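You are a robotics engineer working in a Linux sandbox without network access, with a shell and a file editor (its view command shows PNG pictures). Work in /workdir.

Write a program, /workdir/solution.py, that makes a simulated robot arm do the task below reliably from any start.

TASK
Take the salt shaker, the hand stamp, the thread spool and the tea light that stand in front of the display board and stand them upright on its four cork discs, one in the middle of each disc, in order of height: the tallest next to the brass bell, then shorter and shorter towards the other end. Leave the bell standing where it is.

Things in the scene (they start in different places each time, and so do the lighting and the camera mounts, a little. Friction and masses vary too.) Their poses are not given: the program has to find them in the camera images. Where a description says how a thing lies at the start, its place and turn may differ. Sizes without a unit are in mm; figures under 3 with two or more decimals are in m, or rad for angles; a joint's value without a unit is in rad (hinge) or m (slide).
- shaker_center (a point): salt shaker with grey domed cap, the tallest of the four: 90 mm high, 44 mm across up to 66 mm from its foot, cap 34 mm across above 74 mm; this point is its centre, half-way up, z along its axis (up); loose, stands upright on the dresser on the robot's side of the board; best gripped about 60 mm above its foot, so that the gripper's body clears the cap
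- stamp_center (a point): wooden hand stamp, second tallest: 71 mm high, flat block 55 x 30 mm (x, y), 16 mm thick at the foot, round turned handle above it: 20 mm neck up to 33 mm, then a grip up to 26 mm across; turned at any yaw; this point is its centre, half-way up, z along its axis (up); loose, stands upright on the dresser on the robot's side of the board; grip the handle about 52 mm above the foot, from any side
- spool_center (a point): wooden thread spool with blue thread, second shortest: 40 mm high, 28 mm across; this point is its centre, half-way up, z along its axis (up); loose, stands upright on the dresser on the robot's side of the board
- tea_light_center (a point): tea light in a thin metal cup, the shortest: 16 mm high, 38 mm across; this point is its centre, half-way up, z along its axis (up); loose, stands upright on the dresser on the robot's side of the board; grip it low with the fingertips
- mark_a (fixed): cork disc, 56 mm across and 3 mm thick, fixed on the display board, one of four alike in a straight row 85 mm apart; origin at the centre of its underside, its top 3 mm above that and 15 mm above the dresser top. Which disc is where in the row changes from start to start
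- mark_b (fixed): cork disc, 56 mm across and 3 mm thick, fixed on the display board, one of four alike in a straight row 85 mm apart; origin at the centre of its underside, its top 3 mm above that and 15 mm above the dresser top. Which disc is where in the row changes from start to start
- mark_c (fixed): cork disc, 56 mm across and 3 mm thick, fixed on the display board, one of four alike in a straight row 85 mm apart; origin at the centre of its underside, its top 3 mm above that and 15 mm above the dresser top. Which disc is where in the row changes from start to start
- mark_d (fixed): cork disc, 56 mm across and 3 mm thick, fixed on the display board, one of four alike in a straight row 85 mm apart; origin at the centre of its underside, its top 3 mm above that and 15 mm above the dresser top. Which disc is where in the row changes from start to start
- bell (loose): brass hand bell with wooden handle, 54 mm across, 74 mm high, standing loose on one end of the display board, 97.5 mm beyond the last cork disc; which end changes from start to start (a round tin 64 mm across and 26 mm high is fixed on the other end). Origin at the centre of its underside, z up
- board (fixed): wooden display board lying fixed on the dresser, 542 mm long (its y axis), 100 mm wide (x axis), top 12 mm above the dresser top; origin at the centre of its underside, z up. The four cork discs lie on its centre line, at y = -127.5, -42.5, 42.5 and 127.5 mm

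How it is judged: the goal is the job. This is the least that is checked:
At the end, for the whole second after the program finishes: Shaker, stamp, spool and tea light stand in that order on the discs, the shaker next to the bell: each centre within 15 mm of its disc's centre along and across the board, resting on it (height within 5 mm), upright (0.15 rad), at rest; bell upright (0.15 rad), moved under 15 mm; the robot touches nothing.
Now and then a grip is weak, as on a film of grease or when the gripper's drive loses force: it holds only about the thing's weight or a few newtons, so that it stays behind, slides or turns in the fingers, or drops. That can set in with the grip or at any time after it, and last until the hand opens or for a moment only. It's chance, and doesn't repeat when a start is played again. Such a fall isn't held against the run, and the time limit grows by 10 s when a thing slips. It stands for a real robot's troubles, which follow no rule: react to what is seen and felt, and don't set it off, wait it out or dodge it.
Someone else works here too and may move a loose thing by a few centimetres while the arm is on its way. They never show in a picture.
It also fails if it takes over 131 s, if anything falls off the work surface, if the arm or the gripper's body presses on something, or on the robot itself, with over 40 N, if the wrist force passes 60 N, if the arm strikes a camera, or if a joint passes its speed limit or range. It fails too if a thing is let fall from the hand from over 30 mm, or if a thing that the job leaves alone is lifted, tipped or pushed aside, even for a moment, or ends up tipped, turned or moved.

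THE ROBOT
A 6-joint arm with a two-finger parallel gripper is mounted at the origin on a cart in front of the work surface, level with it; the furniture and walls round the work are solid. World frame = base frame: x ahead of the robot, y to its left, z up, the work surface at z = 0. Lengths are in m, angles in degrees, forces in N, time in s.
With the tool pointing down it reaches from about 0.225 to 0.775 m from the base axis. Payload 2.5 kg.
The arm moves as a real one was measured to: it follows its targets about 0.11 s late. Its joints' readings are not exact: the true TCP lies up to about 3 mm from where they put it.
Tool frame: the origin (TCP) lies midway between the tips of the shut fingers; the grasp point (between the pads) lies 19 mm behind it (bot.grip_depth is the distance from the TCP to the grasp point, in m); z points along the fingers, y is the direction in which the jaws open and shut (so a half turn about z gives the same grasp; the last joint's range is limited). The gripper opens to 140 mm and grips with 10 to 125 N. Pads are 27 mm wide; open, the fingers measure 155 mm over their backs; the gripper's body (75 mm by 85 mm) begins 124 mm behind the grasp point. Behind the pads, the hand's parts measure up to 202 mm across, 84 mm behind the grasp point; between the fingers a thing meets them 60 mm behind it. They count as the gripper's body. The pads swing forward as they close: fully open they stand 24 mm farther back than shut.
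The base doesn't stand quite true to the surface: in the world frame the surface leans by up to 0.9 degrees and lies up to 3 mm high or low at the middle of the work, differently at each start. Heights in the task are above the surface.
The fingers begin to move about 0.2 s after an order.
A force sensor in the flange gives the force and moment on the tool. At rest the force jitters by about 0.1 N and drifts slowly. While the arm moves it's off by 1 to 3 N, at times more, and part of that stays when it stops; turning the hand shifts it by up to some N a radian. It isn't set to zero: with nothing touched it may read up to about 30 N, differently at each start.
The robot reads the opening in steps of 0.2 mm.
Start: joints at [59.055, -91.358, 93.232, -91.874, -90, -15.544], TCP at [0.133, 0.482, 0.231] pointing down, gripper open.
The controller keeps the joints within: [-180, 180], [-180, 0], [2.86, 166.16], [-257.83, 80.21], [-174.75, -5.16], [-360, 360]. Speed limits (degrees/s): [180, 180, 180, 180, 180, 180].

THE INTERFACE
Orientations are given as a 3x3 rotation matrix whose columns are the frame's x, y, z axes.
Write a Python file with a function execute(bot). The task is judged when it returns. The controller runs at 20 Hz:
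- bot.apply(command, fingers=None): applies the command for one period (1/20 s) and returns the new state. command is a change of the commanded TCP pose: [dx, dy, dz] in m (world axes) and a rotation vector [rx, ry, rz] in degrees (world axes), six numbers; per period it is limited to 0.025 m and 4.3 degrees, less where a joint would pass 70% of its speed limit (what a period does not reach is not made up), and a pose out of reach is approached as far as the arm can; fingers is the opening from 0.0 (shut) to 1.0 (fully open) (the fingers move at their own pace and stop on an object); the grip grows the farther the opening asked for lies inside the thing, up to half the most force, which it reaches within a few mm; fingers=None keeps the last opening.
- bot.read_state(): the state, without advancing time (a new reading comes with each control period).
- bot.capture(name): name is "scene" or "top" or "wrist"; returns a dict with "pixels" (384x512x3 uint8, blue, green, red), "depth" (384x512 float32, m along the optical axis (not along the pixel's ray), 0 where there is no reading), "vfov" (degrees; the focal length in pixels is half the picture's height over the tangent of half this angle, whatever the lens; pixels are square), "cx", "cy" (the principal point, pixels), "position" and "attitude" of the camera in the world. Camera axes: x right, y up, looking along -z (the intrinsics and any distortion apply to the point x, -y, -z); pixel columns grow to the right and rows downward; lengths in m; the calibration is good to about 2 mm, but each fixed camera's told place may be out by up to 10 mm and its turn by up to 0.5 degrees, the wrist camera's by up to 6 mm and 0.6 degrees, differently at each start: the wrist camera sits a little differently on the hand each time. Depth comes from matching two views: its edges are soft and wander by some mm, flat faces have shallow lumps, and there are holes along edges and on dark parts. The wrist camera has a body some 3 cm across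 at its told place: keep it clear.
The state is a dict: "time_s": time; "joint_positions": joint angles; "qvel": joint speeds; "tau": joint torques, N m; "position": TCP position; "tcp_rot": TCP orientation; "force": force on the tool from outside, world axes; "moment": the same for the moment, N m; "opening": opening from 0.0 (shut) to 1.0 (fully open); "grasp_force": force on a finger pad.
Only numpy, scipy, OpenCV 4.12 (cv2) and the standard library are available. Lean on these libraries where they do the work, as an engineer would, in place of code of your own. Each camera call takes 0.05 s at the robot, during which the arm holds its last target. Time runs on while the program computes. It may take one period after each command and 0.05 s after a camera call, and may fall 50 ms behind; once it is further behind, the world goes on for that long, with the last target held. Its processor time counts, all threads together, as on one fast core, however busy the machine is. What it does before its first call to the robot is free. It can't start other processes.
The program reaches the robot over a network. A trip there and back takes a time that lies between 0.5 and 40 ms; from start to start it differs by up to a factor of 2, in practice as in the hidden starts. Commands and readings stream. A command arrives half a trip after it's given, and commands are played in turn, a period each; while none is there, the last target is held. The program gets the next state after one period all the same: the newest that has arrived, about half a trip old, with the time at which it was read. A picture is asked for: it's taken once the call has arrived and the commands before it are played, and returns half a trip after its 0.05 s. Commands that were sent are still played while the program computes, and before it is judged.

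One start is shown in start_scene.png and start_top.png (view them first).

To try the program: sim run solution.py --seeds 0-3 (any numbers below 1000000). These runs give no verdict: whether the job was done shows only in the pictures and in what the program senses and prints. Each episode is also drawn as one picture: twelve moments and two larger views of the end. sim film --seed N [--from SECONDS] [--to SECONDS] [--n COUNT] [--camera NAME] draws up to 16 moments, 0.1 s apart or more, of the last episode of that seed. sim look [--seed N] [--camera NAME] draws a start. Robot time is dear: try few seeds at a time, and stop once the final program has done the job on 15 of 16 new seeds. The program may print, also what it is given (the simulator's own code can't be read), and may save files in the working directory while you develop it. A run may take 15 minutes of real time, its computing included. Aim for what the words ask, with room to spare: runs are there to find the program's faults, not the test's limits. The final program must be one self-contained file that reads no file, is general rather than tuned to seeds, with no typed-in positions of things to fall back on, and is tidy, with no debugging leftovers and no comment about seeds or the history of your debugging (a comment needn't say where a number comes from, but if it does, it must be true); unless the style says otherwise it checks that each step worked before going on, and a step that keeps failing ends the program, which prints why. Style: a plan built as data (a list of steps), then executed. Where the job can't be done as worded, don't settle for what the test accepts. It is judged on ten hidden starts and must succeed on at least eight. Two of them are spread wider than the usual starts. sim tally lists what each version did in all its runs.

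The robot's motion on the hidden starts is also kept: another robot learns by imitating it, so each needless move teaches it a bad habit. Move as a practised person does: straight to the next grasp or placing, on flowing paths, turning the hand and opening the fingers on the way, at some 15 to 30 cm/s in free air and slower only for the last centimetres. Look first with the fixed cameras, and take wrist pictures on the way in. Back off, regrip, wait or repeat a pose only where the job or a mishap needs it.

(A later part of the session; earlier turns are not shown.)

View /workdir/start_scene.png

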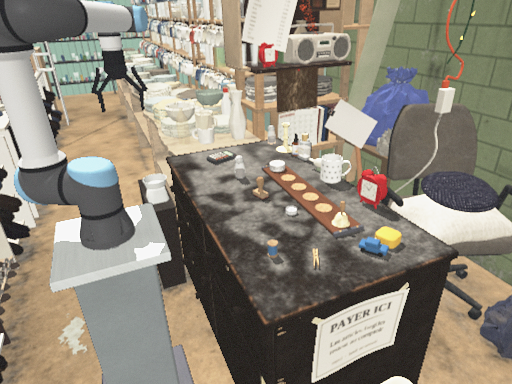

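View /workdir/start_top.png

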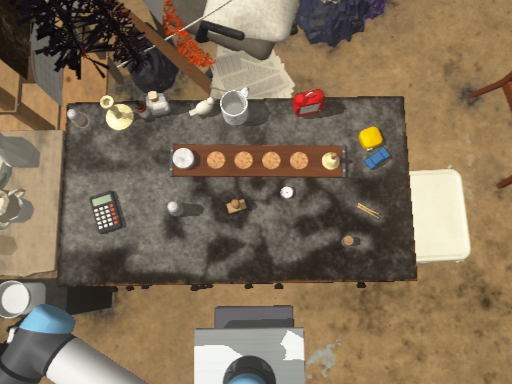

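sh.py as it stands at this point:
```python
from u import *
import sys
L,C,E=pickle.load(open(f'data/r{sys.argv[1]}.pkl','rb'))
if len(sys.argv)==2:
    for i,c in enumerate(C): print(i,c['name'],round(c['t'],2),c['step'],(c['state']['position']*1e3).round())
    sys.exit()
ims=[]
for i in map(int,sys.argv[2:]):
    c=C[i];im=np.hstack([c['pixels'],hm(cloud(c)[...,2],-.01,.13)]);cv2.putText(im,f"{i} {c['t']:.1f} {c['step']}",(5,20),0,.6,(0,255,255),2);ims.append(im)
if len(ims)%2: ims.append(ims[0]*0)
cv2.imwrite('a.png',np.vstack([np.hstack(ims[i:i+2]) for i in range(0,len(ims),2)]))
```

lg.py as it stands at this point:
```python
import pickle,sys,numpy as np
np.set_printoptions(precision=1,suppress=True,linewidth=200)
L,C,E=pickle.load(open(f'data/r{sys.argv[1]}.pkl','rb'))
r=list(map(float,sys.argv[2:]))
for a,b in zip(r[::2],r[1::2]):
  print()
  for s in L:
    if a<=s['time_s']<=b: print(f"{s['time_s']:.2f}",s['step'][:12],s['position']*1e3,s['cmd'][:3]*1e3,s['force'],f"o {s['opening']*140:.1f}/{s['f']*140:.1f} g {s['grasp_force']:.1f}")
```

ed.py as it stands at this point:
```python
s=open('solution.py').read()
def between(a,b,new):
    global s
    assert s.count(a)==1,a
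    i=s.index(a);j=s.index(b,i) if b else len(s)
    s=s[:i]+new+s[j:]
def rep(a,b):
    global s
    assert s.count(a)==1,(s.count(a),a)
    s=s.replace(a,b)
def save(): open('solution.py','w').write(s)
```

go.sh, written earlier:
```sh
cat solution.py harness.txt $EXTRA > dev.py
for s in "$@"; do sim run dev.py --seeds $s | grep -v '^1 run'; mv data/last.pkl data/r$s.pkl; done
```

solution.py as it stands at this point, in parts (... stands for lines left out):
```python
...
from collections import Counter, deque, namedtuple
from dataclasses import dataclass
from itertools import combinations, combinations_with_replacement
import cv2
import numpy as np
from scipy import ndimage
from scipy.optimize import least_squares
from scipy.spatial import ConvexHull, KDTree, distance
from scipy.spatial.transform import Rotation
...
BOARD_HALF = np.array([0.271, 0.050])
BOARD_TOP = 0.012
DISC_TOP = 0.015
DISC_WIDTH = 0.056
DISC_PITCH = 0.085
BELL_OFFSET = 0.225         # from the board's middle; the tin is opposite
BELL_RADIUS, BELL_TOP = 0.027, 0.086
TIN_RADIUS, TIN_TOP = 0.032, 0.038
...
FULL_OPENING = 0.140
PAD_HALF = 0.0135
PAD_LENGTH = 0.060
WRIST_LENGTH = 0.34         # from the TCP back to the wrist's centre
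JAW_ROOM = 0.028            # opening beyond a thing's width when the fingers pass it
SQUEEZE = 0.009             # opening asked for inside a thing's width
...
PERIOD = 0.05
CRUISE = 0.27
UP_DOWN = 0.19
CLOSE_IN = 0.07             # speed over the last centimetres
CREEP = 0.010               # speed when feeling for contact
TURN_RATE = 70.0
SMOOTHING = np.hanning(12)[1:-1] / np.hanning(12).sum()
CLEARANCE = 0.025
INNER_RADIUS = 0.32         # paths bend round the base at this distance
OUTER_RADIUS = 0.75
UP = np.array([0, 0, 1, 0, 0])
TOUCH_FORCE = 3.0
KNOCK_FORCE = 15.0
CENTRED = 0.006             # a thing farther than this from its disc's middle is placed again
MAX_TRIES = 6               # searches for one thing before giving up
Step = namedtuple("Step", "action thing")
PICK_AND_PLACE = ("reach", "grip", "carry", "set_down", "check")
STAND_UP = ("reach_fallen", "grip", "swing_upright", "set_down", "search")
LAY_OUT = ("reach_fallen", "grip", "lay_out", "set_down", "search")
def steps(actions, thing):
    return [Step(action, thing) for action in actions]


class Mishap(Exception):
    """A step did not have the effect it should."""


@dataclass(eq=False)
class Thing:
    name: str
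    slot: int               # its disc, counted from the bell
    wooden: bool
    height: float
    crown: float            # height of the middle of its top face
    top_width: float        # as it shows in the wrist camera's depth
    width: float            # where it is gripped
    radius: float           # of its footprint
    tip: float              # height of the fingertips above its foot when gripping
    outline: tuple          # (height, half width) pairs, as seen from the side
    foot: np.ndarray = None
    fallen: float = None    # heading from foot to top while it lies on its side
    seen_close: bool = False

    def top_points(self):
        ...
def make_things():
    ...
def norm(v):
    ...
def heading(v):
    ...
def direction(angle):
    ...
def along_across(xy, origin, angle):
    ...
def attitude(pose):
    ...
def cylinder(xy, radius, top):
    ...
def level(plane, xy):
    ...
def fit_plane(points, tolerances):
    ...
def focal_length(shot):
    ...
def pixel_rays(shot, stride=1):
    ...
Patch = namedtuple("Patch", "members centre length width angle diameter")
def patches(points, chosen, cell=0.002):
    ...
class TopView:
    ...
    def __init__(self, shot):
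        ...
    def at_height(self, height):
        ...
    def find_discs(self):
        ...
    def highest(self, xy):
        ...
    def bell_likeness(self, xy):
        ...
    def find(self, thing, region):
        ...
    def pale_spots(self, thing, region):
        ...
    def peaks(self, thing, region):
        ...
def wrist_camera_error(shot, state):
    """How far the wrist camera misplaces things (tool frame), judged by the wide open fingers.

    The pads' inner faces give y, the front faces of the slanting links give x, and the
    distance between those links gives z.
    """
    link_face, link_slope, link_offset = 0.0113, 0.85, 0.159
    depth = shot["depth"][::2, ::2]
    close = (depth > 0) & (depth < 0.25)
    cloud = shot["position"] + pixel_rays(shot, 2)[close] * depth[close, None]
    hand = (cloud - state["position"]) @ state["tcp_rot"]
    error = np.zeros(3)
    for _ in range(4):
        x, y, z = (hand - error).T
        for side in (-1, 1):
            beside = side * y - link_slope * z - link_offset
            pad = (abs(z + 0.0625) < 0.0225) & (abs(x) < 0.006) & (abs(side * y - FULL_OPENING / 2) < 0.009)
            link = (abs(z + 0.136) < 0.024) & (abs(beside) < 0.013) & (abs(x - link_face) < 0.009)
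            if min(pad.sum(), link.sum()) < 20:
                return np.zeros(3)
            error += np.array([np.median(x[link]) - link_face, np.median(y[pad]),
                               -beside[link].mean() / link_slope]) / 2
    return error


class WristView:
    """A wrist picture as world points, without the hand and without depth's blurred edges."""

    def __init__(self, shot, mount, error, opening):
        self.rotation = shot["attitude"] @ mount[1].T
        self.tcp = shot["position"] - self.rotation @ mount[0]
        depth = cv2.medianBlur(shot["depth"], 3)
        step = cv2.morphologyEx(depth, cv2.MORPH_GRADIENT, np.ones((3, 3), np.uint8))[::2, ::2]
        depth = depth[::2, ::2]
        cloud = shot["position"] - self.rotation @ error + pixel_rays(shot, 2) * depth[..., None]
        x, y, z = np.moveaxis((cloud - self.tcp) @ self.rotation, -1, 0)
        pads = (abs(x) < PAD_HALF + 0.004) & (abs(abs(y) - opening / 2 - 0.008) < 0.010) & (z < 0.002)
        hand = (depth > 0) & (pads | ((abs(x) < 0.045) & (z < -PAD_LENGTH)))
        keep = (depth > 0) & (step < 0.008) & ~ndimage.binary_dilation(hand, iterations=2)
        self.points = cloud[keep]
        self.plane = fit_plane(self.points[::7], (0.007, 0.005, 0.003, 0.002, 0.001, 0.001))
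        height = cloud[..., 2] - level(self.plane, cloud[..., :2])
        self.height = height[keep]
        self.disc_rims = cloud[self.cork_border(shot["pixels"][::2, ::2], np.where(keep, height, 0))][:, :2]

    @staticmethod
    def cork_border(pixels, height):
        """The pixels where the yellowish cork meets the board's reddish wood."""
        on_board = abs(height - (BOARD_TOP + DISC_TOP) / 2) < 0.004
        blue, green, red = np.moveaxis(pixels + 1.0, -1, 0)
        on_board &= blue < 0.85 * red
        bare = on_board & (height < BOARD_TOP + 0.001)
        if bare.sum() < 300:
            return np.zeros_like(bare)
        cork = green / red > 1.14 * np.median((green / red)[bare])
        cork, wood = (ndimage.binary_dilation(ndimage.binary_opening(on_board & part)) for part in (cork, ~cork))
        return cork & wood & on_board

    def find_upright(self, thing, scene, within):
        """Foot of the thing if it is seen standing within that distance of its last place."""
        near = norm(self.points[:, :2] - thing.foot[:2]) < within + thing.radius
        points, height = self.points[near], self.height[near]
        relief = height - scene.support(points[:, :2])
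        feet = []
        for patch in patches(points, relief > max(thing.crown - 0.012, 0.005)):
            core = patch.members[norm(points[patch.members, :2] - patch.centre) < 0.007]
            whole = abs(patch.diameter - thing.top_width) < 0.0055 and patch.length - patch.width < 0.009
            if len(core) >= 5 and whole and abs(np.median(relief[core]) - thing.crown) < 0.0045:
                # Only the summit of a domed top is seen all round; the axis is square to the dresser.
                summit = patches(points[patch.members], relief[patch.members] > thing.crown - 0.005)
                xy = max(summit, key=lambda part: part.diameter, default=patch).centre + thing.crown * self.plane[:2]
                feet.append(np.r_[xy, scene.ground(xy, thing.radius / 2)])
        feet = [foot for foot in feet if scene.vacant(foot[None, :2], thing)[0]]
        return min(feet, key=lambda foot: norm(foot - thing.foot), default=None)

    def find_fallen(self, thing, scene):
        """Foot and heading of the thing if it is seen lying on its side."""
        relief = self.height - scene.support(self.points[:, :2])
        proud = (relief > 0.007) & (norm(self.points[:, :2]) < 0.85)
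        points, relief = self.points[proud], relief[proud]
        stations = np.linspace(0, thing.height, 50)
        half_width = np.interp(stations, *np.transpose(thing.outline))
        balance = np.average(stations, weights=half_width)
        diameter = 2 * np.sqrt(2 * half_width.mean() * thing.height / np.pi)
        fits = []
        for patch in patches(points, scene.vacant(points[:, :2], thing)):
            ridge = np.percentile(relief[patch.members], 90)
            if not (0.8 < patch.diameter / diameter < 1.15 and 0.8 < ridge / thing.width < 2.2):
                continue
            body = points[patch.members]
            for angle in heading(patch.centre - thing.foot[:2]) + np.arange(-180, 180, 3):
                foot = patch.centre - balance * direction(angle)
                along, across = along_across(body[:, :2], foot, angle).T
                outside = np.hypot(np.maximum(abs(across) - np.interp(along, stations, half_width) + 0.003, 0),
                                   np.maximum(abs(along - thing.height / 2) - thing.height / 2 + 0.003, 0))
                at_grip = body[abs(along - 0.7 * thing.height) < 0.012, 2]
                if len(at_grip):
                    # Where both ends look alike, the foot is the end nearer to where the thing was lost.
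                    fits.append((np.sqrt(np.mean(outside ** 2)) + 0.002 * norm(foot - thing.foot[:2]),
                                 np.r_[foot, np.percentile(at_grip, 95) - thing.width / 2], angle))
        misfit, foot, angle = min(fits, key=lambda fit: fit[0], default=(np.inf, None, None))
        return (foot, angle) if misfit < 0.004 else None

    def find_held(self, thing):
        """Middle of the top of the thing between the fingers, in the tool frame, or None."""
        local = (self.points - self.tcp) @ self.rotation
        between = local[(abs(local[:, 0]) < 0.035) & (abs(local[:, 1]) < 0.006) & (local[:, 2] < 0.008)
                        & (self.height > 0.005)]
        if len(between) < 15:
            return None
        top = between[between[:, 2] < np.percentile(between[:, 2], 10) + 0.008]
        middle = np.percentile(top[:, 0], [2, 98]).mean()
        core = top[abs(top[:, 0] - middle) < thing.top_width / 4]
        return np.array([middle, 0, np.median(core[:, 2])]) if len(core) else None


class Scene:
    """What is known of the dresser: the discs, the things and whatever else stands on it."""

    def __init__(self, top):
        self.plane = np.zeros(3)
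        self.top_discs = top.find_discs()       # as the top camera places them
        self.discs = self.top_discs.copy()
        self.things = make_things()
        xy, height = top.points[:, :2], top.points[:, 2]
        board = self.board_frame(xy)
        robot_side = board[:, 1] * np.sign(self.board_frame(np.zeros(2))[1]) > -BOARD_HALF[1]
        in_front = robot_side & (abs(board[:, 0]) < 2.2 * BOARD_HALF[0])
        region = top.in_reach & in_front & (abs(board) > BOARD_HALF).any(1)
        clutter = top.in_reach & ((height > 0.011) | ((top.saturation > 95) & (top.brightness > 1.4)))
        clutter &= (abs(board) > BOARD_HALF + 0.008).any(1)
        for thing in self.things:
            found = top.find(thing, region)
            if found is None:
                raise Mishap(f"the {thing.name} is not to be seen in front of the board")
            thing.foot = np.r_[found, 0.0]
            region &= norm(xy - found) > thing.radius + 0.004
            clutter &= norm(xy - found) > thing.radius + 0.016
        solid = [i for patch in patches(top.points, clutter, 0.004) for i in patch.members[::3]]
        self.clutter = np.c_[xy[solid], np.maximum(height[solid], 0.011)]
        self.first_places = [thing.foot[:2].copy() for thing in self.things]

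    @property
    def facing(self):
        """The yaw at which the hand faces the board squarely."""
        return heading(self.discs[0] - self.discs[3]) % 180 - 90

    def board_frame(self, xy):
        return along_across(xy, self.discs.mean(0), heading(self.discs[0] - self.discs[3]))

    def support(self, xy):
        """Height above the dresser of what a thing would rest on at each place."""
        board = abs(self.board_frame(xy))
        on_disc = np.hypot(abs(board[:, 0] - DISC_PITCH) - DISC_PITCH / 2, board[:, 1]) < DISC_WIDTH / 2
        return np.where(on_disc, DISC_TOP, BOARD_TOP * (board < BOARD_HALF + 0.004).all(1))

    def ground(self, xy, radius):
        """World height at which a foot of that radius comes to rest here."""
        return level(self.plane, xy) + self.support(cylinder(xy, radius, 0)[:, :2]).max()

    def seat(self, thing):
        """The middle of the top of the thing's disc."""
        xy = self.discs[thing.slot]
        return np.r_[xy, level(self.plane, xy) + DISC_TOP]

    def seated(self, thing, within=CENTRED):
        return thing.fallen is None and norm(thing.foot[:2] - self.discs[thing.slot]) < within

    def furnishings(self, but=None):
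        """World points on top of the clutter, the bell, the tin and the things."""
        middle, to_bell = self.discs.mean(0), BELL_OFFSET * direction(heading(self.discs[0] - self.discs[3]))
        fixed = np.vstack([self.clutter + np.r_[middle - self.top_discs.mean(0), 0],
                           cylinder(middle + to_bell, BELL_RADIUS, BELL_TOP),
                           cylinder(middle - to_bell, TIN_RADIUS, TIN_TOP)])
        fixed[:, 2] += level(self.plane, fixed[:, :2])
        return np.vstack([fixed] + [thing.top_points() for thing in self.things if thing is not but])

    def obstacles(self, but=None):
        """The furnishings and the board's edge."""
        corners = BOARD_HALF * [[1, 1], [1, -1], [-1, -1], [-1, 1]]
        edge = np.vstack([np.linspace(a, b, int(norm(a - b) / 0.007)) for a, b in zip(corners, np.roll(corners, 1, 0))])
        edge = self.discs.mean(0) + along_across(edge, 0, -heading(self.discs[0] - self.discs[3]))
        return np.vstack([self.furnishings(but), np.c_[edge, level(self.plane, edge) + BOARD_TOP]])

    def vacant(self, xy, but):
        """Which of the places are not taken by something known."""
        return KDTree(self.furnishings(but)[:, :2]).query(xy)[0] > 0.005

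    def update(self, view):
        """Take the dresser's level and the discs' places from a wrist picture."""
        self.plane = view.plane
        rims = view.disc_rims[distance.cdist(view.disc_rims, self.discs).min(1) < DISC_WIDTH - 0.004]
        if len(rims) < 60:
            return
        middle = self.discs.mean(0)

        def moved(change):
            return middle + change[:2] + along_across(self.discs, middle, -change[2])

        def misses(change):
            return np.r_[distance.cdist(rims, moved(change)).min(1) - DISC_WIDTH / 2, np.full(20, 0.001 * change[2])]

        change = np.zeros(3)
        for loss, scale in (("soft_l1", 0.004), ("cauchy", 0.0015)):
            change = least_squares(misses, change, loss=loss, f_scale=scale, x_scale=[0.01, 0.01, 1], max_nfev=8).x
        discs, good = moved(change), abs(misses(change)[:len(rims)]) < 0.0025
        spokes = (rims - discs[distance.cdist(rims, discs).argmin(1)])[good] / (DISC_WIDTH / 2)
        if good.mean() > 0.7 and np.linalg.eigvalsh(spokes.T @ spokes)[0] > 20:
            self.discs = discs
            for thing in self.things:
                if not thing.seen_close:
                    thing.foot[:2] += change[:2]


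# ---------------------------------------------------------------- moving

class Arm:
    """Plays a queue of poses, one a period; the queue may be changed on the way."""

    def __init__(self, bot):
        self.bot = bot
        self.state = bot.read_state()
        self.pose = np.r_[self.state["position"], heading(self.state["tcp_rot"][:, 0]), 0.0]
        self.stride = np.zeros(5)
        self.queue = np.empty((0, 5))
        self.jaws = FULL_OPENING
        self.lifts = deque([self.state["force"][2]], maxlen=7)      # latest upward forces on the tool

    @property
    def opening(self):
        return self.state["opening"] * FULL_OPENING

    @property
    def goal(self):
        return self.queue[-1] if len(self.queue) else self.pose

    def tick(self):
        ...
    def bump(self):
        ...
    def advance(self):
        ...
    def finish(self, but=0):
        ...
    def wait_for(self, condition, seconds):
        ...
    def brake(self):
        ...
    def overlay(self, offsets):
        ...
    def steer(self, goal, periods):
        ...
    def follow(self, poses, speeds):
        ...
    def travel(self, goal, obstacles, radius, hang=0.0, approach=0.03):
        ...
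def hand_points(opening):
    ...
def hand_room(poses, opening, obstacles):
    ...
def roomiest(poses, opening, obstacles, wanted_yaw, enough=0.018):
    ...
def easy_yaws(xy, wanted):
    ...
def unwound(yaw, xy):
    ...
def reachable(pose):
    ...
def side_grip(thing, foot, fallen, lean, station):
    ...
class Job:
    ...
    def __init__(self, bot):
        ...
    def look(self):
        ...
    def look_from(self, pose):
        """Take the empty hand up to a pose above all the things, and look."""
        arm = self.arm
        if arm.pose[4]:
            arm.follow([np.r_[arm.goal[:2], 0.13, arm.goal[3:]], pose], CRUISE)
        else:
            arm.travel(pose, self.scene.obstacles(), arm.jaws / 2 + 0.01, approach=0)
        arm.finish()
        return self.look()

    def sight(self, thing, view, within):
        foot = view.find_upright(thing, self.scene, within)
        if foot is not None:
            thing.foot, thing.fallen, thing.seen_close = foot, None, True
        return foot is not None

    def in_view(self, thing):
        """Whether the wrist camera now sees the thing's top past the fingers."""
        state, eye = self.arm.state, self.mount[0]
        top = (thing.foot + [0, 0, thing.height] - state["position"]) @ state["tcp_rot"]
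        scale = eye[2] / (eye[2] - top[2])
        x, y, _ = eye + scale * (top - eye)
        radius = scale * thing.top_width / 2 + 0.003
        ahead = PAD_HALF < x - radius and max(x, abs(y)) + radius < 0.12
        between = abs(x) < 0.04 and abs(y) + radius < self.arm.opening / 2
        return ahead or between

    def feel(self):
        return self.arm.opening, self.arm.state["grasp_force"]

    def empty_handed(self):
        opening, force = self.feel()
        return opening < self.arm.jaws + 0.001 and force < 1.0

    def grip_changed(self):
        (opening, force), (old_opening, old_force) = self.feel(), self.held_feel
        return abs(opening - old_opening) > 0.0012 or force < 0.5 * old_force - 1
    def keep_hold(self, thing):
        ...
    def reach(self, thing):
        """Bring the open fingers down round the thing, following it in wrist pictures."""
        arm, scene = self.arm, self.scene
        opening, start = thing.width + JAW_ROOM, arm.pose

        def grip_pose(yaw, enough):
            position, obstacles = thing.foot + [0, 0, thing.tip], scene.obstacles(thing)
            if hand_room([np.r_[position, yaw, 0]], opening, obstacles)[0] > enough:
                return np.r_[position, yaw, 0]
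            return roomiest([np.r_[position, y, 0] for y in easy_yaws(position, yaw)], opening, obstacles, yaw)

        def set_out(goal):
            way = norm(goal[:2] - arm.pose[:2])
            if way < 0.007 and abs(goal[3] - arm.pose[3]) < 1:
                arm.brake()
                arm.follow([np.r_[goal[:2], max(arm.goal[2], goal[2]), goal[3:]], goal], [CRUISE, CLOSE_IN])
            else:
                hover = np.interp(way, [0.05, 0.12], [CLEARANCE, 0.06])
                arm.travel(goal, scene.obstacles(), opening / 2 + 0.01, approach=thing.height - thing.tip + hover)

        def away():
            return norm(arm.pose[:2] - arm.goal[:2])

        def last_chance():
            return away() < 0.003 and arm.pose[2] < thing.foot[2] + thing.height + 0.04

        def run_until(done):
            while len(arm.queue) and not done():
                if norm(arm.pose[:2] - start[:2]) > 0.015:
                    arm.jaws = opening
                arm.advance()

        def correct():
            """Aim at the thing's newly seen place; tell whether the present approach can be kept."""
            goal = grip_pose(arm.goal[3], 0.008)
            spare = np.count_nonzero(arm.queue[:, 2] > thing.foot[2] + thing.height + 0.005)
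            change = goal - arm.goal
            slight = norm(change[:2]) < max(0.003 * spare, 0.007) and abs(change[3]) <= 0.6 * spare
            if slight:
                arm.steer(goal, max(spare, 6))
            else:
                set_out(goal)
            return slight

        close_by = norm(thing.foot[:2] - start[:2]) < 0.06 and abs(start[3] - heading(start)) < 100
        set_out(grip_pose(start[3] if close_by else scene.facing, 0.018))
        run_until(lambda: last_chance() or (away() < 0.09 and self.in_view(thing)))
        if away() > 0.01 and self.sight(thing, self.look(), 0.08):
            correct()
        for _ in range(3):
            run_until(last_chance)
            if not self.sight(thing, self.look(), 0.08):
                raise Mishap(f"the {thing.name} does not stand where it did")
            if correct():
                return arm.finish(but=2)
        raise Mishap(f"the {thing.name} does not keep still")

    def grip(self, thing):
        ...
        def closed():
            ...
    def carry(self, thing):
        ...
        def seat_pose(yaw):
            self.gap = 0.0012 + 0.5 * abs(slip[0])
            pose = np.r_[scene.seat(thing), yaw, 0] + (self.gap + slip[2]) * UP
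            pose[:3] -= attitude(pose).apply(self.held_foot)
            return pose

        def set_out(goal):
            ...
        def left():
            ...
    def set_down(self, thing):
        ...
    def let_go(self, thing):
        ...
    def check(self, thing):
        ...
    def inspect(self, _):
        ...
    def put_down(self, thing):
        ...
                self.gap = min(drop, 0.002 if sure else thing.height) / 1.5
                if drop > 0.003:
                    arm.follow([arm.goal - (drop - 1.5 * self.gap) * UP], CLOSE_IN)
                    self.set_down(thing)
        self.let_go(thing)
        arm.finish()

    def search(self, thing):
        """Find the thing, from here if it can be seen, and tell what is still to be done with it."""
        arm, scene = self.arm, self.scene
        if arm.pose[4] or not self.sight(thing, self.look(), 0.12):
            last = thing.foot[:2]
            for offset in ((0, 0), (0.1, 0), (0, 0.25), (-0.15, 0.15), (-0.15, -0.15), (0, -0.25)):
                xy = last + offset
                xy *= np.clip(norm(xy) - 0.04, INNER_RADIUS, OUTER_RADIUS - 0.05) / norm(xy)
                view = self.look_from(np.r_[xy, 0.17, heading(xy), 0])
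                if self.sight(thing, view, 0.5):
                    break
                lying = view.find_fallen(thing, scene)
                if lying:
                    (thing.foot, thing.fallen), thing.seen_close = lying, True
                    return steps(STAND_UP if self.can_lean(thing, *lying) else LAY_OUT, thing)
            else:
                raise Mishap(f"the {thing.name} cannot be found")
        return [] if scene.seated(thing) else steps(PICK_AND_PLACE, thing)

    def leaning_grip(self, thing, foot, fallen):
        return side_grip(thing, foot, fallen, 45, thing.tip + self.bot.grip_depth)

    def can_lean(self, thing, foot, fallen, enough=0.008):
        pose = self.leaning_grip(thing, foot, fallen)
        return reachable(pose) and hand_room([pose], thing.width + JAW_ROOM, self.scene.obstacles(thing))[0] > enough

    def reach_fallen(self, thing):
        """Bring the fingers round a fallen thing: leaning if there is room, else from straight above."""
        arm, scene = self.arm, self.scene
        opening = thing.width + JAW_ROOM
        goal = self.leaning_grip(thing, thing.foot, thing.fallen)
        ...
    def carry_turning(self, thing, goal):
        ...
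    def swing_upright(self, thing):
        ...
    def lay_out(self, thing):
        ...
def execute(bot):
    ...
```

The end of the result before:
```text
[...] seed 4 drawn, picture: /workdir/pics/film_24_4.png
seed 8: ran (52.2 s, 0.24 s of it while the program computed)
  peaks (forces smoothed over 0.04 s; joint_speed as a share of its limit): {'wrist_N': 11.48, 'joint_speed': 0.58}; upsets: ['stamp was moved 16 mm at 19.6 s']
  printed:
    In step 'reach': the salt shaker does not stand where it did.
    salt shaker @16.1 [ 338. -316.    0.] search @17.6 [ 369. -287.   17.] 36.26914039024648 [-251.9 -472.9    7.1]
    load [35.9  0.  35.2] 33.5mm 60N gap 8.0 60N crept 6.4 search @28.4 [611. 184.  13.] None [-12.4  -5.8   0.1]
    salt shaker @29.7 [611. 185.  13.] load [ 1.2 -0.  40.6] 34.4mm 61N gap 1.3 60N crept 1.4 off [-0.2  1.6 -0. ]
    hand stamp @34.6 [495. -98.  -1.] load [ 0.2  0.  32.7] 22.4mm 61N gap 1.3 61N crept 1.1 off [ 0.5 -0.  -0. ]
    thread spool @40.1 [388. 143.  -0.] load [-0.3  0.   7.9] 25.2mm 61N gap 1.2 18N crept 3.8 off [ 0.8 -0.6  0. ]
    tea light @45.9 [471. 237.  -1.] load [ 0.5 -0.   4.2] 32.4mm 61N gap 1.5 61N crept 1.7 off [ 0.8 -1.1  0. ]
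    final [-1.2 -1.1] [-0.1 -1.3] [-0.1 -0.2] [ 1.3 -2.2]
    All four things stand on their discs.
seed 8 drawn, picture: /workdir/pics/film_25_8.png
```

```bash
cd /workdir; sim film --seed 8 --from 17.5 --to 29 --n 16 --camera scene | tee o.txt; cp $(grep -o '/workdir.*png' o.txt) b.png; python3 sh.py 8 | head -12; python3 sh.py 8 5 6 7 8; python3 lg.py 4 45.4 47.3 | cut -c1-130;  python3 lg.py 8 25 27 | cut -c1-130
```

View /workdir/b.png

View /workdir/a.png

```text
picture: /workdir/pics/part_1_8.png
0 top 0  [133. 482. 231.]
1 wrist 0  [133. 482. 231.]
2 wrist 3.75  [ 310. -287.  170.]
3 wrist 9.31  [359. 165. 170.]
4 wrist 15.66 reach:salt shaker [ 348. -221.  150.]
5 wrist 16.11 reach:salt shaker [ 339. -308.  136.]
6 wrist 16.31 search:salt shaker [ 338. -317.  122.]
7 wrist 17.56 search:salt shaker [ 309. -288.  170.]
8 wrist 28.42 search:salt shaker [583. 175. 170.]
9 wrist 28.42 reach:salt shaker [583. 175. 170.]
10 wrist 29.02 reach:salt shaker [606. 183. 123.]
11 wrist 29.77 grip:salt shaker [611. 185.  55.]

45.42 grip:tea lig [461.2  49.9  10.2] [0. 0. 0.] [-15.5   6.1  17.5] o 32.9/29.0 g 59.1
45.48 grip:tea lig [461.5  49.9  10.5] [0. 0. 0.] [-11.7   5.6   5. ] o 32.7/29.0 g 60.9
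45.52 carry:tea li [461.5  49.9  10.5] [0.  0.  0.1] [-11.5   5.3   4.9] o 32.7/29.0 g 60.9
45.58 carry:tea li [461.4  49.9  10.5] [0.  0.  0.6] [-10.5   5.3   1.6] o 32.5/29.0 g 61.1
45.62 carry:tea li [461.3  49.9  10.7] [0.  0.  1.6] [-9.7  5.7 -0.2] o 32.0/29.0 g 51.5
45.67 carry:tea li [461.2  49.9  11.5] [0.1 0.1 3. ] [-10.1   4.8  -2.1] o 34.0/29.0 g 20.4
45.77 carry:tea li [461.2  50.   14.5] [0.7 0.3 4.3] [-10.5   5.5  -3.5] o 35.0/29.0 g 4.3
45.88 put_down:tea [461.8  50.2  18.4] [0.5 0.3 3.2] [-10.1   4.8  -3.2] o 34.7/29.0 g 2.4
45.92 put_down:tea [462.   50.4  20.3] [0.3 0.2 1.9] [-10.2   5.7  -3.3] o 29.9/29.0 g 0.0
45.98 put_down:tea [462.4  50.5  22.5] [0.1 0.1 0.6] [-10.6   6.   -3.4] o 29.0/66.0 g 0.0
46.02 put_down:tea [462.7  50.7  24.1] [0. 0. 0.] [-10.    5.2  -3.4] o 29.0/66.0 g 0.0
46.08 put_down:tea [462.9  50.7  25. ] [0. 0. 0.] [-10.9   5.7  -3.7] o 29.0/66.0 g 0.0
46.12 put_down:tea [462.9  50.8  25.3] [0. 0. 0.] [-11.    5.6  -4.6] o 29.0/66.0 g 0.0
46.17 put_down:tea [462.9  50.8  25.4] [0. 0. 0.] [-10.6   5.6  -4.6] o 39.0/66.0 g 0.0
46.23 put_down:tea [462.9  50.8  25.5] [0. 0. 0.] [-11.    5.5  -4.2] o 51.3/66.0 g 0.0
46.27 put_down:tea [462.9  50.8  25.5] [0. 0. 0.] [-10.9   5.3  -4.3] o 63.6/66.0 g 0.0
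46.38 reach:tea li [462.9  50.8  25.5] [0.  0.  0.1] [-11.    5.8  -4.5] o 66.1/66.0 g 0.0
46.42 reach:tea li [462.8  50.8  25.6] [0.  0.  0.6] [-10.9   5.4  -5.1] o 66.1/66.0 g 0.0
46.48 reach:tea li [462.8  50.8  25.8] [-0.   0.1  1.5] [-11.2   5.4  -4.7] o 66.1/66.0 g 0.0
46.52 reach:tea li [462.8  50.9  26.6] [-0.   0.5  2.3] [-11.1   5.6  -5. ] o 66.1/66.0 g 0.0
46.58 reach:tea li [462.7  51.1  28.1] [-0.   1.   2.5] [-10.5   5.2  -3.8] o 66.1/66.0 g 0.0
46.62 reach:tea li [462.8  51.7  30.1] [-0.1  1.5  1.9] [-10.3   5.6  -3.5] o 66.1/66.0 g 0.0
46.67 reach:tea li [462.8  52.7  32.2] [-0.1  1.8  0.6] [-9.9  5.4 -2.4] o 66.1/66.0 g 0.0
46.73 reach:tea li [462.9  54.1  33.8] [-0.1  1.8 -1.2] [-10.2   5.9  -2.7] o 66.1/66.0 g 0.0
46.77 reach:tea li [463.   55.6  34.2] [-0.1  1.5 -3. ] [-10.    6.6  -2.7] o 66.1/66.0 g 0.0
46.88 reach:tea li [462.7  58.3  31.8] [-0.   1.  -4.2] [-10.1   5.6  -2.8] o 66.1/66.0 g 0.0
46.92 reach:tea li [462.7  59.1  29.7] [ 0.1  0.4 -4.6] [-10.5   5.5  -3.2] o 66.1/66.0 g 0.0
46.98 reach:tea li [462.8  59.7  26.5] [ 0.1 -0.1 -4.1] [-9.5  4.9 -1.8] o 66.1/66.0 g 0.0
47.02 reach:tea li [462.8  60.   22.6] [ 0.1 -0.2 -3.1] [-10.    5.7  -3.6] o 66.1/66.0 g 0.0
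47.08 reach:tea li [462.7  60.1  18.9] [ 0.1 -0.2 -2.2] [-10.2   5.2  -3.6] o 66.1/66.0 g 0.0
47.12 reach:tea li [462.8  60.   15.8] [ 0.  -0.1 -1.5] [-10.6   4.2  -3.7] o 66.1/66.0 g 0.0
47.17 reach:tea li [462.8  59.9  13.5] [ 0.   0.  -0.9] [-10.4   4.7  -3.2] o 66.1/66.0 g 0.0
47.23 reach:tea li [462.9  59.8  11.9] [ 0.   0.  -0.5] [-10.2   5.1  -4. ] o 66.1/66.0 g 0.0
47.27 grip:tea lig [462.8  59.8  10.7] [ 0.   0.  -0.2] [-10.5   5.1  -3.3] o 66.1/29.0 g 0.0

25.02 set_down:sal [622.  186.3  62. ] [0. 0. 0.] [ 7.9  6.7 15.5] o 33.5/66.0 g 60.6
25.07 set_down:sal [621.9 186.3  62.1] [0. 0. 0.] [ 8.1  6.4 13.7] o 33.5/66.0 g 59.9
25.12 set_down:sal [621.9 186.3  62.2] [0. 0. 0.] [ 8.   6.5 13.2] o 33.5/66.0 g 59.8
25.17 set_down:sal [621.8 186.2  62.1] [0. 0. 0.] [ 8.6  6.7 12.6] o 43.5/66.0 g 0.0
25.22 set_down:sal [621.8 186.3  62.1] [0. 0. 0.] [ 8.6  6.5 12.6] o 55.9/66.0 g 0.0
25.27 set_down:sal [621.8 186.3  62.1] [0. 0. 0.] [ 8.5  6.9 12.4] o 65.4/66.0 g 0.0
25.32 search:salt  [621.8 186.3  62.1] [0.  0.  0.2] [ 8.6  6.6 12.7] o 65.9/66.0 g 0.0
25.37 search:salt  [621.8 186.3  62.1] [0.  0.  0.9] [ 8.6  6.6 12.5] o 66.1/66.0 g 0.0
25.42 search:salt  [621.8 186.3  62.5] [0.  0.  2.3] [ 8.2  6.3 11.9] o 66.1/66.0 g 0.0
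25.47 search:salt  [621.7 186.3  63.7] [0.  0.  4.3] [ 8.3  7.4 11.4] o 66.1/66.0 g 0.0
25.52 search:salt  [621.7 186.3  66.2] [0.  0.  6.7] [ 8.3  7.  10.9] o 66.1/66.0 g 0.0
25.57 search:salt  [621.7 186.2  70.5] [-0. -0.  9.] [ 8.   5.2 10.7] o 66.1/66.0 g 0.0
25.62 search:salt  [621.7 186.2  77. ] [-0.1 -0.  10.3] [ 8.   6.4 10.8] o 66.1/66.0 g 0.0
25.67 search:salt  [621.7 186.2  85.4] [-0.1 -0.  10.5] [ 8.3  7.3 11.3] o 66.1/66.0 g 0.0
25.72 search:salt  [621.7 186.3  94.9] [-0.2 -0.1  9.3] [ 8.3  6.3 11.4] o 66.1/66.0 g 0.0
25.77 search:salt  [621.7 186.3 104.6] [-0.4 -0.1  7.2] [ 8.2  7.5 11.3] o 66.1/66.0 g 0.0
25.82 search:salt  [621.5 186.3 113.3] [-0.5 -0.2  5. ] [ 7.8  6.6 12.8] o 66.1/66.0 g 0.0
25.87 search:salt  [621.1 186.2 120.4] [-0.6 -0.2  3.1] [ 8.1  6.6 13.2] o 66.1/66.0 g 0.0
25.92 search:salt  [620.7 186.1 125.5] [-0.7 -0.2  1.7] [ 7.8  7.4 13.5] o 66.1/66.0 g 0.0
25.97 search:salt  [620.1 185.8 128.9] [-0.8 -0.2  1. ] [ 7.7  7.6 13.2] o 66.1/66.0 g 0.0
26.02 search:salt  [619.5 185.5 131. ] [-0.8 -0.2  0.8] [ 8.5  7.7 12.4] o 66.1/66.0 g 0.0
26.07 search:salt  [618.8 185.1 132.4] [-0.8 -0.2  0.8] [ 8.4  7.7 11.7] o 66.1/66.0 g 0.0
26.12 search:salt  [618.1 184.8 133.5] [-0.8 -0.2  0.8] [ 8.6  8.5 11.4] o 66.1/66.0 g 0.0
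26.17 search:salt  [617.4 184.5 134.5] [-0.8 -0.2  0.8] [ 8.4  9.  12.2] o 66.1/66.0 g 0.0
26.22 search:salt  [616.6 184.2 135.4] [-0.8 -0.2  0.8] [ 8.6  9.3 11.2] o 66.1/66.0 g 0.0
26.27 search:salt  [615.8 184.  136.3] [-0.8 -0.2  0.8] [ 8.6  8.8 10.8] o 66.1/66.0 g 0.0
26.32 search:salt  [615.1 183.8 137.2] [-0.8 -0.2  0.8] [ 8.8  9.7 11.6] o 66.1/66.0 g 0.0
26.37 search:salt  [614.3 183.5 138.1] [-0.8 -0.2  0.8] [ 9.   9.9 10.9] o 66.1/66.0 g 0.0
26.42 search:salt  [613.5 183.3 138.9] [-0.8 -0.2  0.8] [ 7.9 10.5 11.6] o 66.1/66.0 g 0.0
26.47 search:salt  [612.7 183.1 139.8] [-0.8 -0.2  0.8] [ 8.2 10.3 11.2] o 66.1/66.0 g 0.0
26.52 search:salt  [611.9 182.9 140.6] [-0.8 -0.2  0.8] [ 8.2 11.1 11.3] o 66.1/66.0 g 0.0
26.57 search:salt  [611.1 182.6 141.5] [-0.8 -0.2  0.8] [ 7.8 11.4 11. ] o 66.1/66.0 g 0.0
26.62 search:salt  [610.2 182.4 142.3] [-0.8 -0.2  0.8] [ 7.8 11.6 10.3] o 66.1/66.0 g 0.0
26.67 search:salt  [609.4 182.2 143.2] [-0.8 -0.2  0.8] [ 6.8 12.4 11.1] o 66.1/66.0 g 0.0
26.72 search:salt  [608.6 182.  144. ] [-0.8 -0.2  0.8] [ 6.9 12.7 11.3] o 66.1/66.0 g 0.0
26.77 search:salt  [607.7 181.8 144.8] [-0.8 -0.2  0.8] [ 6.2 12.1 11.2] o 66.1/66.0 g 0.0
26.82 search:salt  [606.9 181.6 145.7] [-0.8 -0.2  0.8] [ 6.6 13.  10.5] o 66.1/66.0 g 0.0
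26.87 search:salt  [606.1 181.4 146.5] [-0.8 -0.2  0.8] [ 5.9 13.5 11.4] o 66.1/66.0 g 0.0
26.92 search:salt  [605.3 181.1 147.3] [-0.8 -0.2  0.8] [ 4.9 13.2 10.5] o 66.1/66.0 g 0.0
26.97 search:salt  [604.4 180.9 148.1] [-0.8 -0.2  0.8] [ 5.2 12.4  9.9] o 66.1/66.0 g 0.0
```

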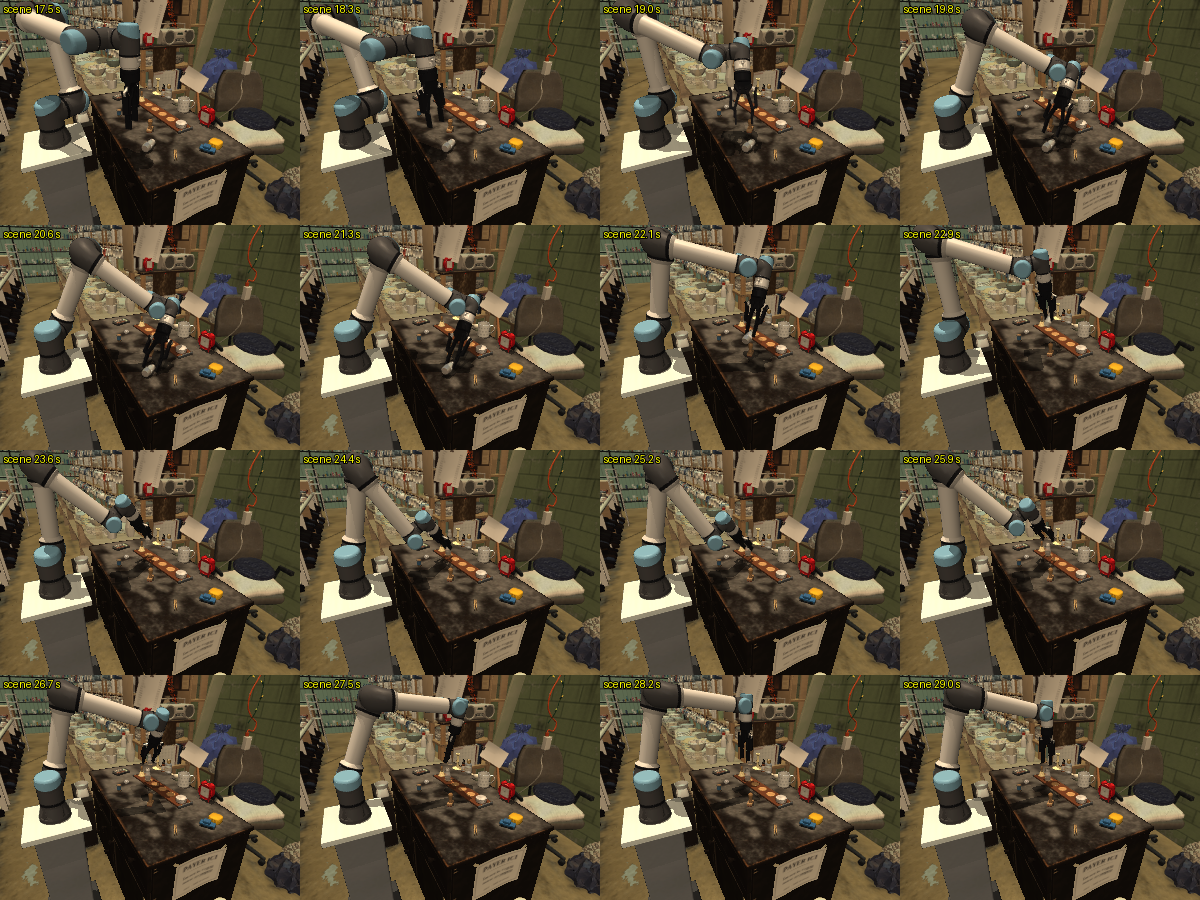

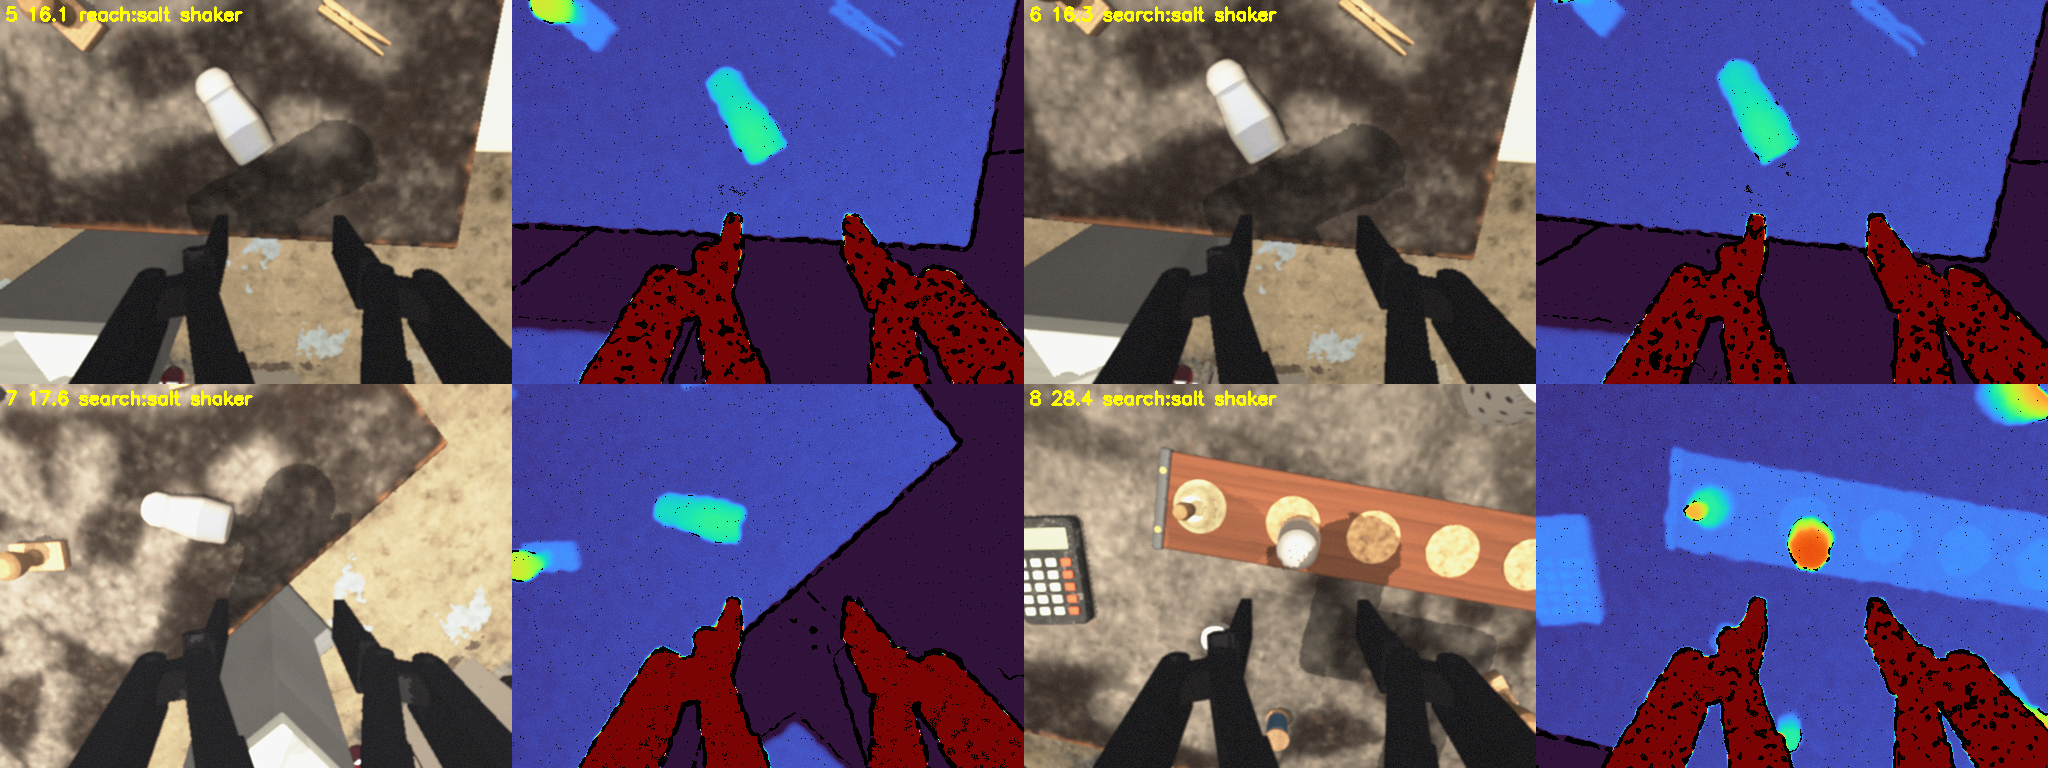

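```bash
cd /workdir; python3 - <<'E'
from ed import *
rep("    seen_close: bool = False\n","    askew: bool = False     # it stands tilted, with its foot on an edge\n    seen_close: bool = False\n")
rep('''    def find_fallen(self, thing, scene):''','''    def find_askew(self, thing, scene):
        """Where to take hold of the thing, given as a foot, if it is seen standing tilted by the board."""
        near = (abs(scene.board_frame(self.points[:, :2])) < BOARD_HALF + 0.06).all(1)
        near &= self.height > max(DISC_TOP + 0.0015, thing.height - 0.012)
        points, height = self.points[near], self.height[near]
        feet = []
        for patch in patches(points, scene.vacant(points[:, :2], thing)):
            rise = np.percentile(height[patch.members], 95) - thing.crown
            if -0.005 < rise < 0.024 and abs(patch.length - thing.top_width) < 0.01:
                body = (norm(self.points[:, :2] - patch.centre) < thing.top_width) & (self.height > 0.8 * thing.crown)
                body[body] = abs(self.height[body] - scene.support(self.points[body, :2])) > 0.004
                xy = np.array(cv2.minEnclosingCircle((1000 * self.points[body, :2]).astype(np.float32))[0]) / 1000
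                feet.append(np.r_[xy, scene.ground(xy, thing.radius + PAD_HALF) - 0.002])
        return min(feet, key=lambda foot: norm(foot - thing.foot), default=None)

    def find_fallen(self, thing, scene):''')
between("    def sight(self","    def in_view",'''    def sight(self, thing, view, within):
        """Note where the thing stands, if the picture shows it standing."""
        foot = upright = view.find_upright(thing, self.scene, within)
        if upright is None and thing.askew:
            foot = view.find_askew(thing, self.scene)
        if foot is not None:
            thing.foot, thing.fallen, thing.askew, thing.seen_close = foot, None, upright is None, True
        return foot is not None

    def sight_anyhow(self, thing, view):
        """Note where the thing is, whether it stands, lies or leans."""
        thing.askew = False
        if self.sight(thing, view, 0.5):
            return True
        lying = view.find_fallen(thing, self.scene)
        if lying:
            (thing.foot, thing.fallen), thing.seen_close = lying, True
            return True
        thing.askew = True
        return self.sight(thing, view, 0.0)

''')
rep("return thing.fallen is None and norm(","return thing.fallen is None and not thing.askew and norm(")
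between("    def search(self","    def leaning_grip",'''    def search(self, thing):
        """Find the thing, from here if it can be seen, and tell what is still to be done with it."""
        if self.arm.pose[4] or not self.sight(thing, self.look(), 0.12):
            self.look_around(thing)
        if thing.fallen is not None:
            return steps(STAND_UP if self.can_lean(thing, thing.foot, thing.fallen) else LAY_OUT, thing)
        return [] if self.scene.seated(thing) else steps(PICK_AND_PLACE, thing)

    def look_around(self, thing):
        """Look for the thing from above where it was lost, then round about, and watch it come to rest."""
        lost = thing.foot[:2]
        for offset in ((0, 0), (0.1, 0), (0, 0.25), (-0.15, 0.15), (-0.15, -0.15), (0, -0.25)):
            xy = lost + offset - 0.04 * direction(self.scene.facing)
            xy *= np.clip(norm(xy), INNER_RADIUS, OUTER_RADIUS - 0.05) / norm(xy)
            view = self.look_from(np.r_[xy, 0.17, self.scene.facing, 0])
            for _ in range(15):
                before = thing.foot
                if not self.sight_anyhow(thing, view):
                    break
                if thing.fallen is None or norm(thing.foot - before) < 0.002:
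                    return
                self.arm.wait_for(lambda: False, 0.3)
                view = self.look()
        raise Mishap(f"the {thing.name} cannot be found")

''')
rep('''        set_out(grip_pose(start[3] if close_by else scene.facing, 0.018))
''','''        wanted = start[3] if close_by else scene.facing
        if thing.askew and thing.height > thing.width:      # jaws that close across the edge set it straight
            wanted = scene.facing + np.copysign(90, heading(thing.foot) - scene.facing)
        set_out(grip_pose(wanted, 0.0 if thing.askew else 0.018))
''')
rep("goal = grip_pose(arm.goal[3], 0.008)","goal = grip_pose(arm.goal[3], 0.0 if thing.askew else 0.008)")
rep("self.gap = 0.0012 + 0.5 * abs(slip[0])","self.gap = (BOARD_TOP if thing.askew else 0.0012) + 0.5 * abs(slip[0])")
rep("if arm.pose[4]:\n","if arm.leaning:\n");rep("if self.arm.pose[4] or","if self.arm.leaning or")
rep('''    @property
    def goal(self):''','''    @property
    def leaning(self):
        return abs(self.pose[4]) > 1

    @property
    def goal(self):''')
save()
E
cat > stage.txt <<'E'

_init=Job.__init__
def _i2(self,bot):
    _init(self,bot)
    arm=self.arm;sc=self.scene
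    for k,kind,ang,off in STAGE:
        t=sc.things[k]
        for _ in range(3):
            self.reach(t);self.grip(t);arm.follow([arm.goal+.03*UP],.1);arm.finish()
            if self.feel()[1]>30: break
            self.put_down(t);self.search(t)
        xy=sc.discs[t.slot]-off*direction(sc.facing);g=level(sc.plane,xy)
        if kind=='lay':
            yaw,p=(ang,60) if abs(ang)<=90 else (ang-np.copysign(180,ang),-60)
            goal=np.r_[xy,g+t.radius+.004,yaw,p];goal[:3]-=attitude(goal).apply(self.held_foot)
        else: goal=np.r_[xy,g+.015+t.tip,sc.facing,0]
        arm.travel(goal,sc.obstacles(t),.05,hang=.05);arm.finish();self.let_go(t)
        t.foot=np.r_[xy,g]
        self.look_from(np.r_[xy*.85,.17,0,0]);_N.clear();print('staged',t.name,round(bot.t,1))
Job.__init__=_i2
E
cat > st.sh <<'E'
(cat stage.txt; echo "STAGE=$2")>x.txt; EXTRA=x.txt bash go.sh $1
E
bash st.sh 5 "[(1,'lay',80,.2),(2,'lay',170,.075)]"; bash st.sh 1 "[(3,'edge',0,.054),(0,'edge',0,.053)]"
```

```text
seed 5: stopped at 91.61 s: the program stopped with an error, or used up its computing time (91.61 s, 0.11 s of it while the program computed)
  peaks (forces smoothed over 0.04 s; joint_speed as a share of its limit): {'wrist_N': 37.34, 'joint_speed': 0.7}
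  printed:
    Traceback (most recent call last):
      File "/workdir/dev.py", line 1059, in execute
        finally: _pk.dump((_LOG,_CAP,_EV),open('data/last.pkl','wb'))
                 ~~~~~~~~^^^^^^^^^^^^^^^^^^^^^^^^^^^^^^^^^^^^^^^^^^^^
    OSError: [Errno 27] File too large
    staged hand stamp 10.3
    staged thread spool 18.3
    In step 'reach': the salt shaker does not stand where it did.
    salt shaker @18.9 [533.  91.   0.] search @20.7 [543.  38.  19.] -100.0925653345245 [-125.3   88.3    4. ]
    load [35.9 -0.  35.2] 33.9mm 61N gap 8.0 61N crept 12.8 search @30.2 [673. -45.  15.] None [6.3 5.7 0.1]
    salt shaker @31.5 [674. -44.  15.] load [ 0.8  0.  41.2] 35.2mm 61N gap 2.6 60N crept 2.7 off [1.4 1.8 0. ]
    In step 'reach': the hand stamp does not stand where it did.
    hand stamp @34.9 [474.  48.   1.] search @42.4 [474.  48.   1.] None [-200.7   13.9  -14.9]
    In step 'search': the hand stamp cannot be found.
     search @50.5 [474.  48.   1.] None [-200.7   13.9  -14.9]
    In step 'search': the hand stamp cannot be found.
     search @52.5 [483.  77.  17.] 72.06712181528103 [-191.5   43.     0.9]
    In step 'swing_upright': the hand came down on something.
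    load [30.2  0.  29.6] 20.8mm 61N gap 8.0 62N crept 4.4 search @64.2 [693.  61.  16.] None [18.7 27.7  0.3]
    hand stamp @65.5 [695.  61.  16.] load [ 0.6 -0.  33.1] 22.7mm 61N gap 3.5 61N crept 2.1 off [-3.6  0.9  0. ]
    In step 'reach': the thread spool does not stand where it did.
    thread spool @68.5 [605. 122.   2.] search @70.0 [599. 122.  14.] 172.71348318550562 [-82.6   3.2  -2.8]
    load [12.5  0.  11.9] 24.6mm 62N gap 8.0 61N crept 11.0 search @79.4 [686. 123.  17.] None [4.8 3.8 0.1]
    thread spool @80.7 [687. 123.  17.] load [ 0.4 -0.   8.1] 25.4mm 61N gap 3.6 61N crept 3.3 off [2.  1.5 0. ]
    tea light @85.9 [ 425. -328.   -4.] load [-0.2 -0.   4.6] 33.2mm 61N gap 3.9 61N crept 3.8 off [1.6 1.3 0. ]
    final [-0.7  2.7] [-3.3  1.4] [0.6 1.6] [1.3 2.1]
    All four things stand on their discs.
seed 5 drawn, picture: /workdir/pics/film_26_5.png
seed 1: ran (23.03 s, 0.1 s of it while the program computed)
  peaks (forces smoothed over 0.04 s; joint_speed as a share of its limit): {'wrist_N': 9.4, 'joint_speed': 0.24}
  printed:
    staged tea light 7.7
    staged salt shaker 14.4
    In step 'reach': the salt shaker does not stand where it did.
    salt shaker @15.2 [634. -24.  -0.] search @16.9 [590. -30.  20.] -173.03170350723116 [-96.8 -14.2   5.6]
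    In step 'reach_fallen': there is no room for the fingers round the fallen salt shaker.
     search @18.5 [589. -30.  19.] -173.62063989176104 [-97.8 -14.8   5. ]
    In step 'reach_fallen': there is no room for the fingers round the fallen salt shaker.
     search @19.3 [589. -30.  19.] -173.55983313889445 [-98.2 -14.8   4.7]
    In step 'reach_fallen': there is no room for the fingers round the fallen salt shaker.
     search @20.0 [588. -30.  19.] -173.55419994286584 [-98.6 -14.9   4.9]
    In step 'reach_fallen': there is no room for the fingers round the fallen salt shaker.
     search @20.8 [589. -30.  19.] -173.2326010330158 [-97.9 -14.8   4.8]
    In step 'reach_fallen': there is no room for the fingers round the fallen salt shaker.
     search @21.5 [589. -30.  20.] -173.705807700585 [-97.6 -14.8   5.5]
    In step 'reach_fallen': there is no room for the fingers round the fallen salt shaker.
    Stopping: the salt shaker could not be placed; the last trouble was that there is no room for the fingers round the fallen salt shaker.
seed 1 drawn, picture: /workdir/pics/film_27_1.png
```

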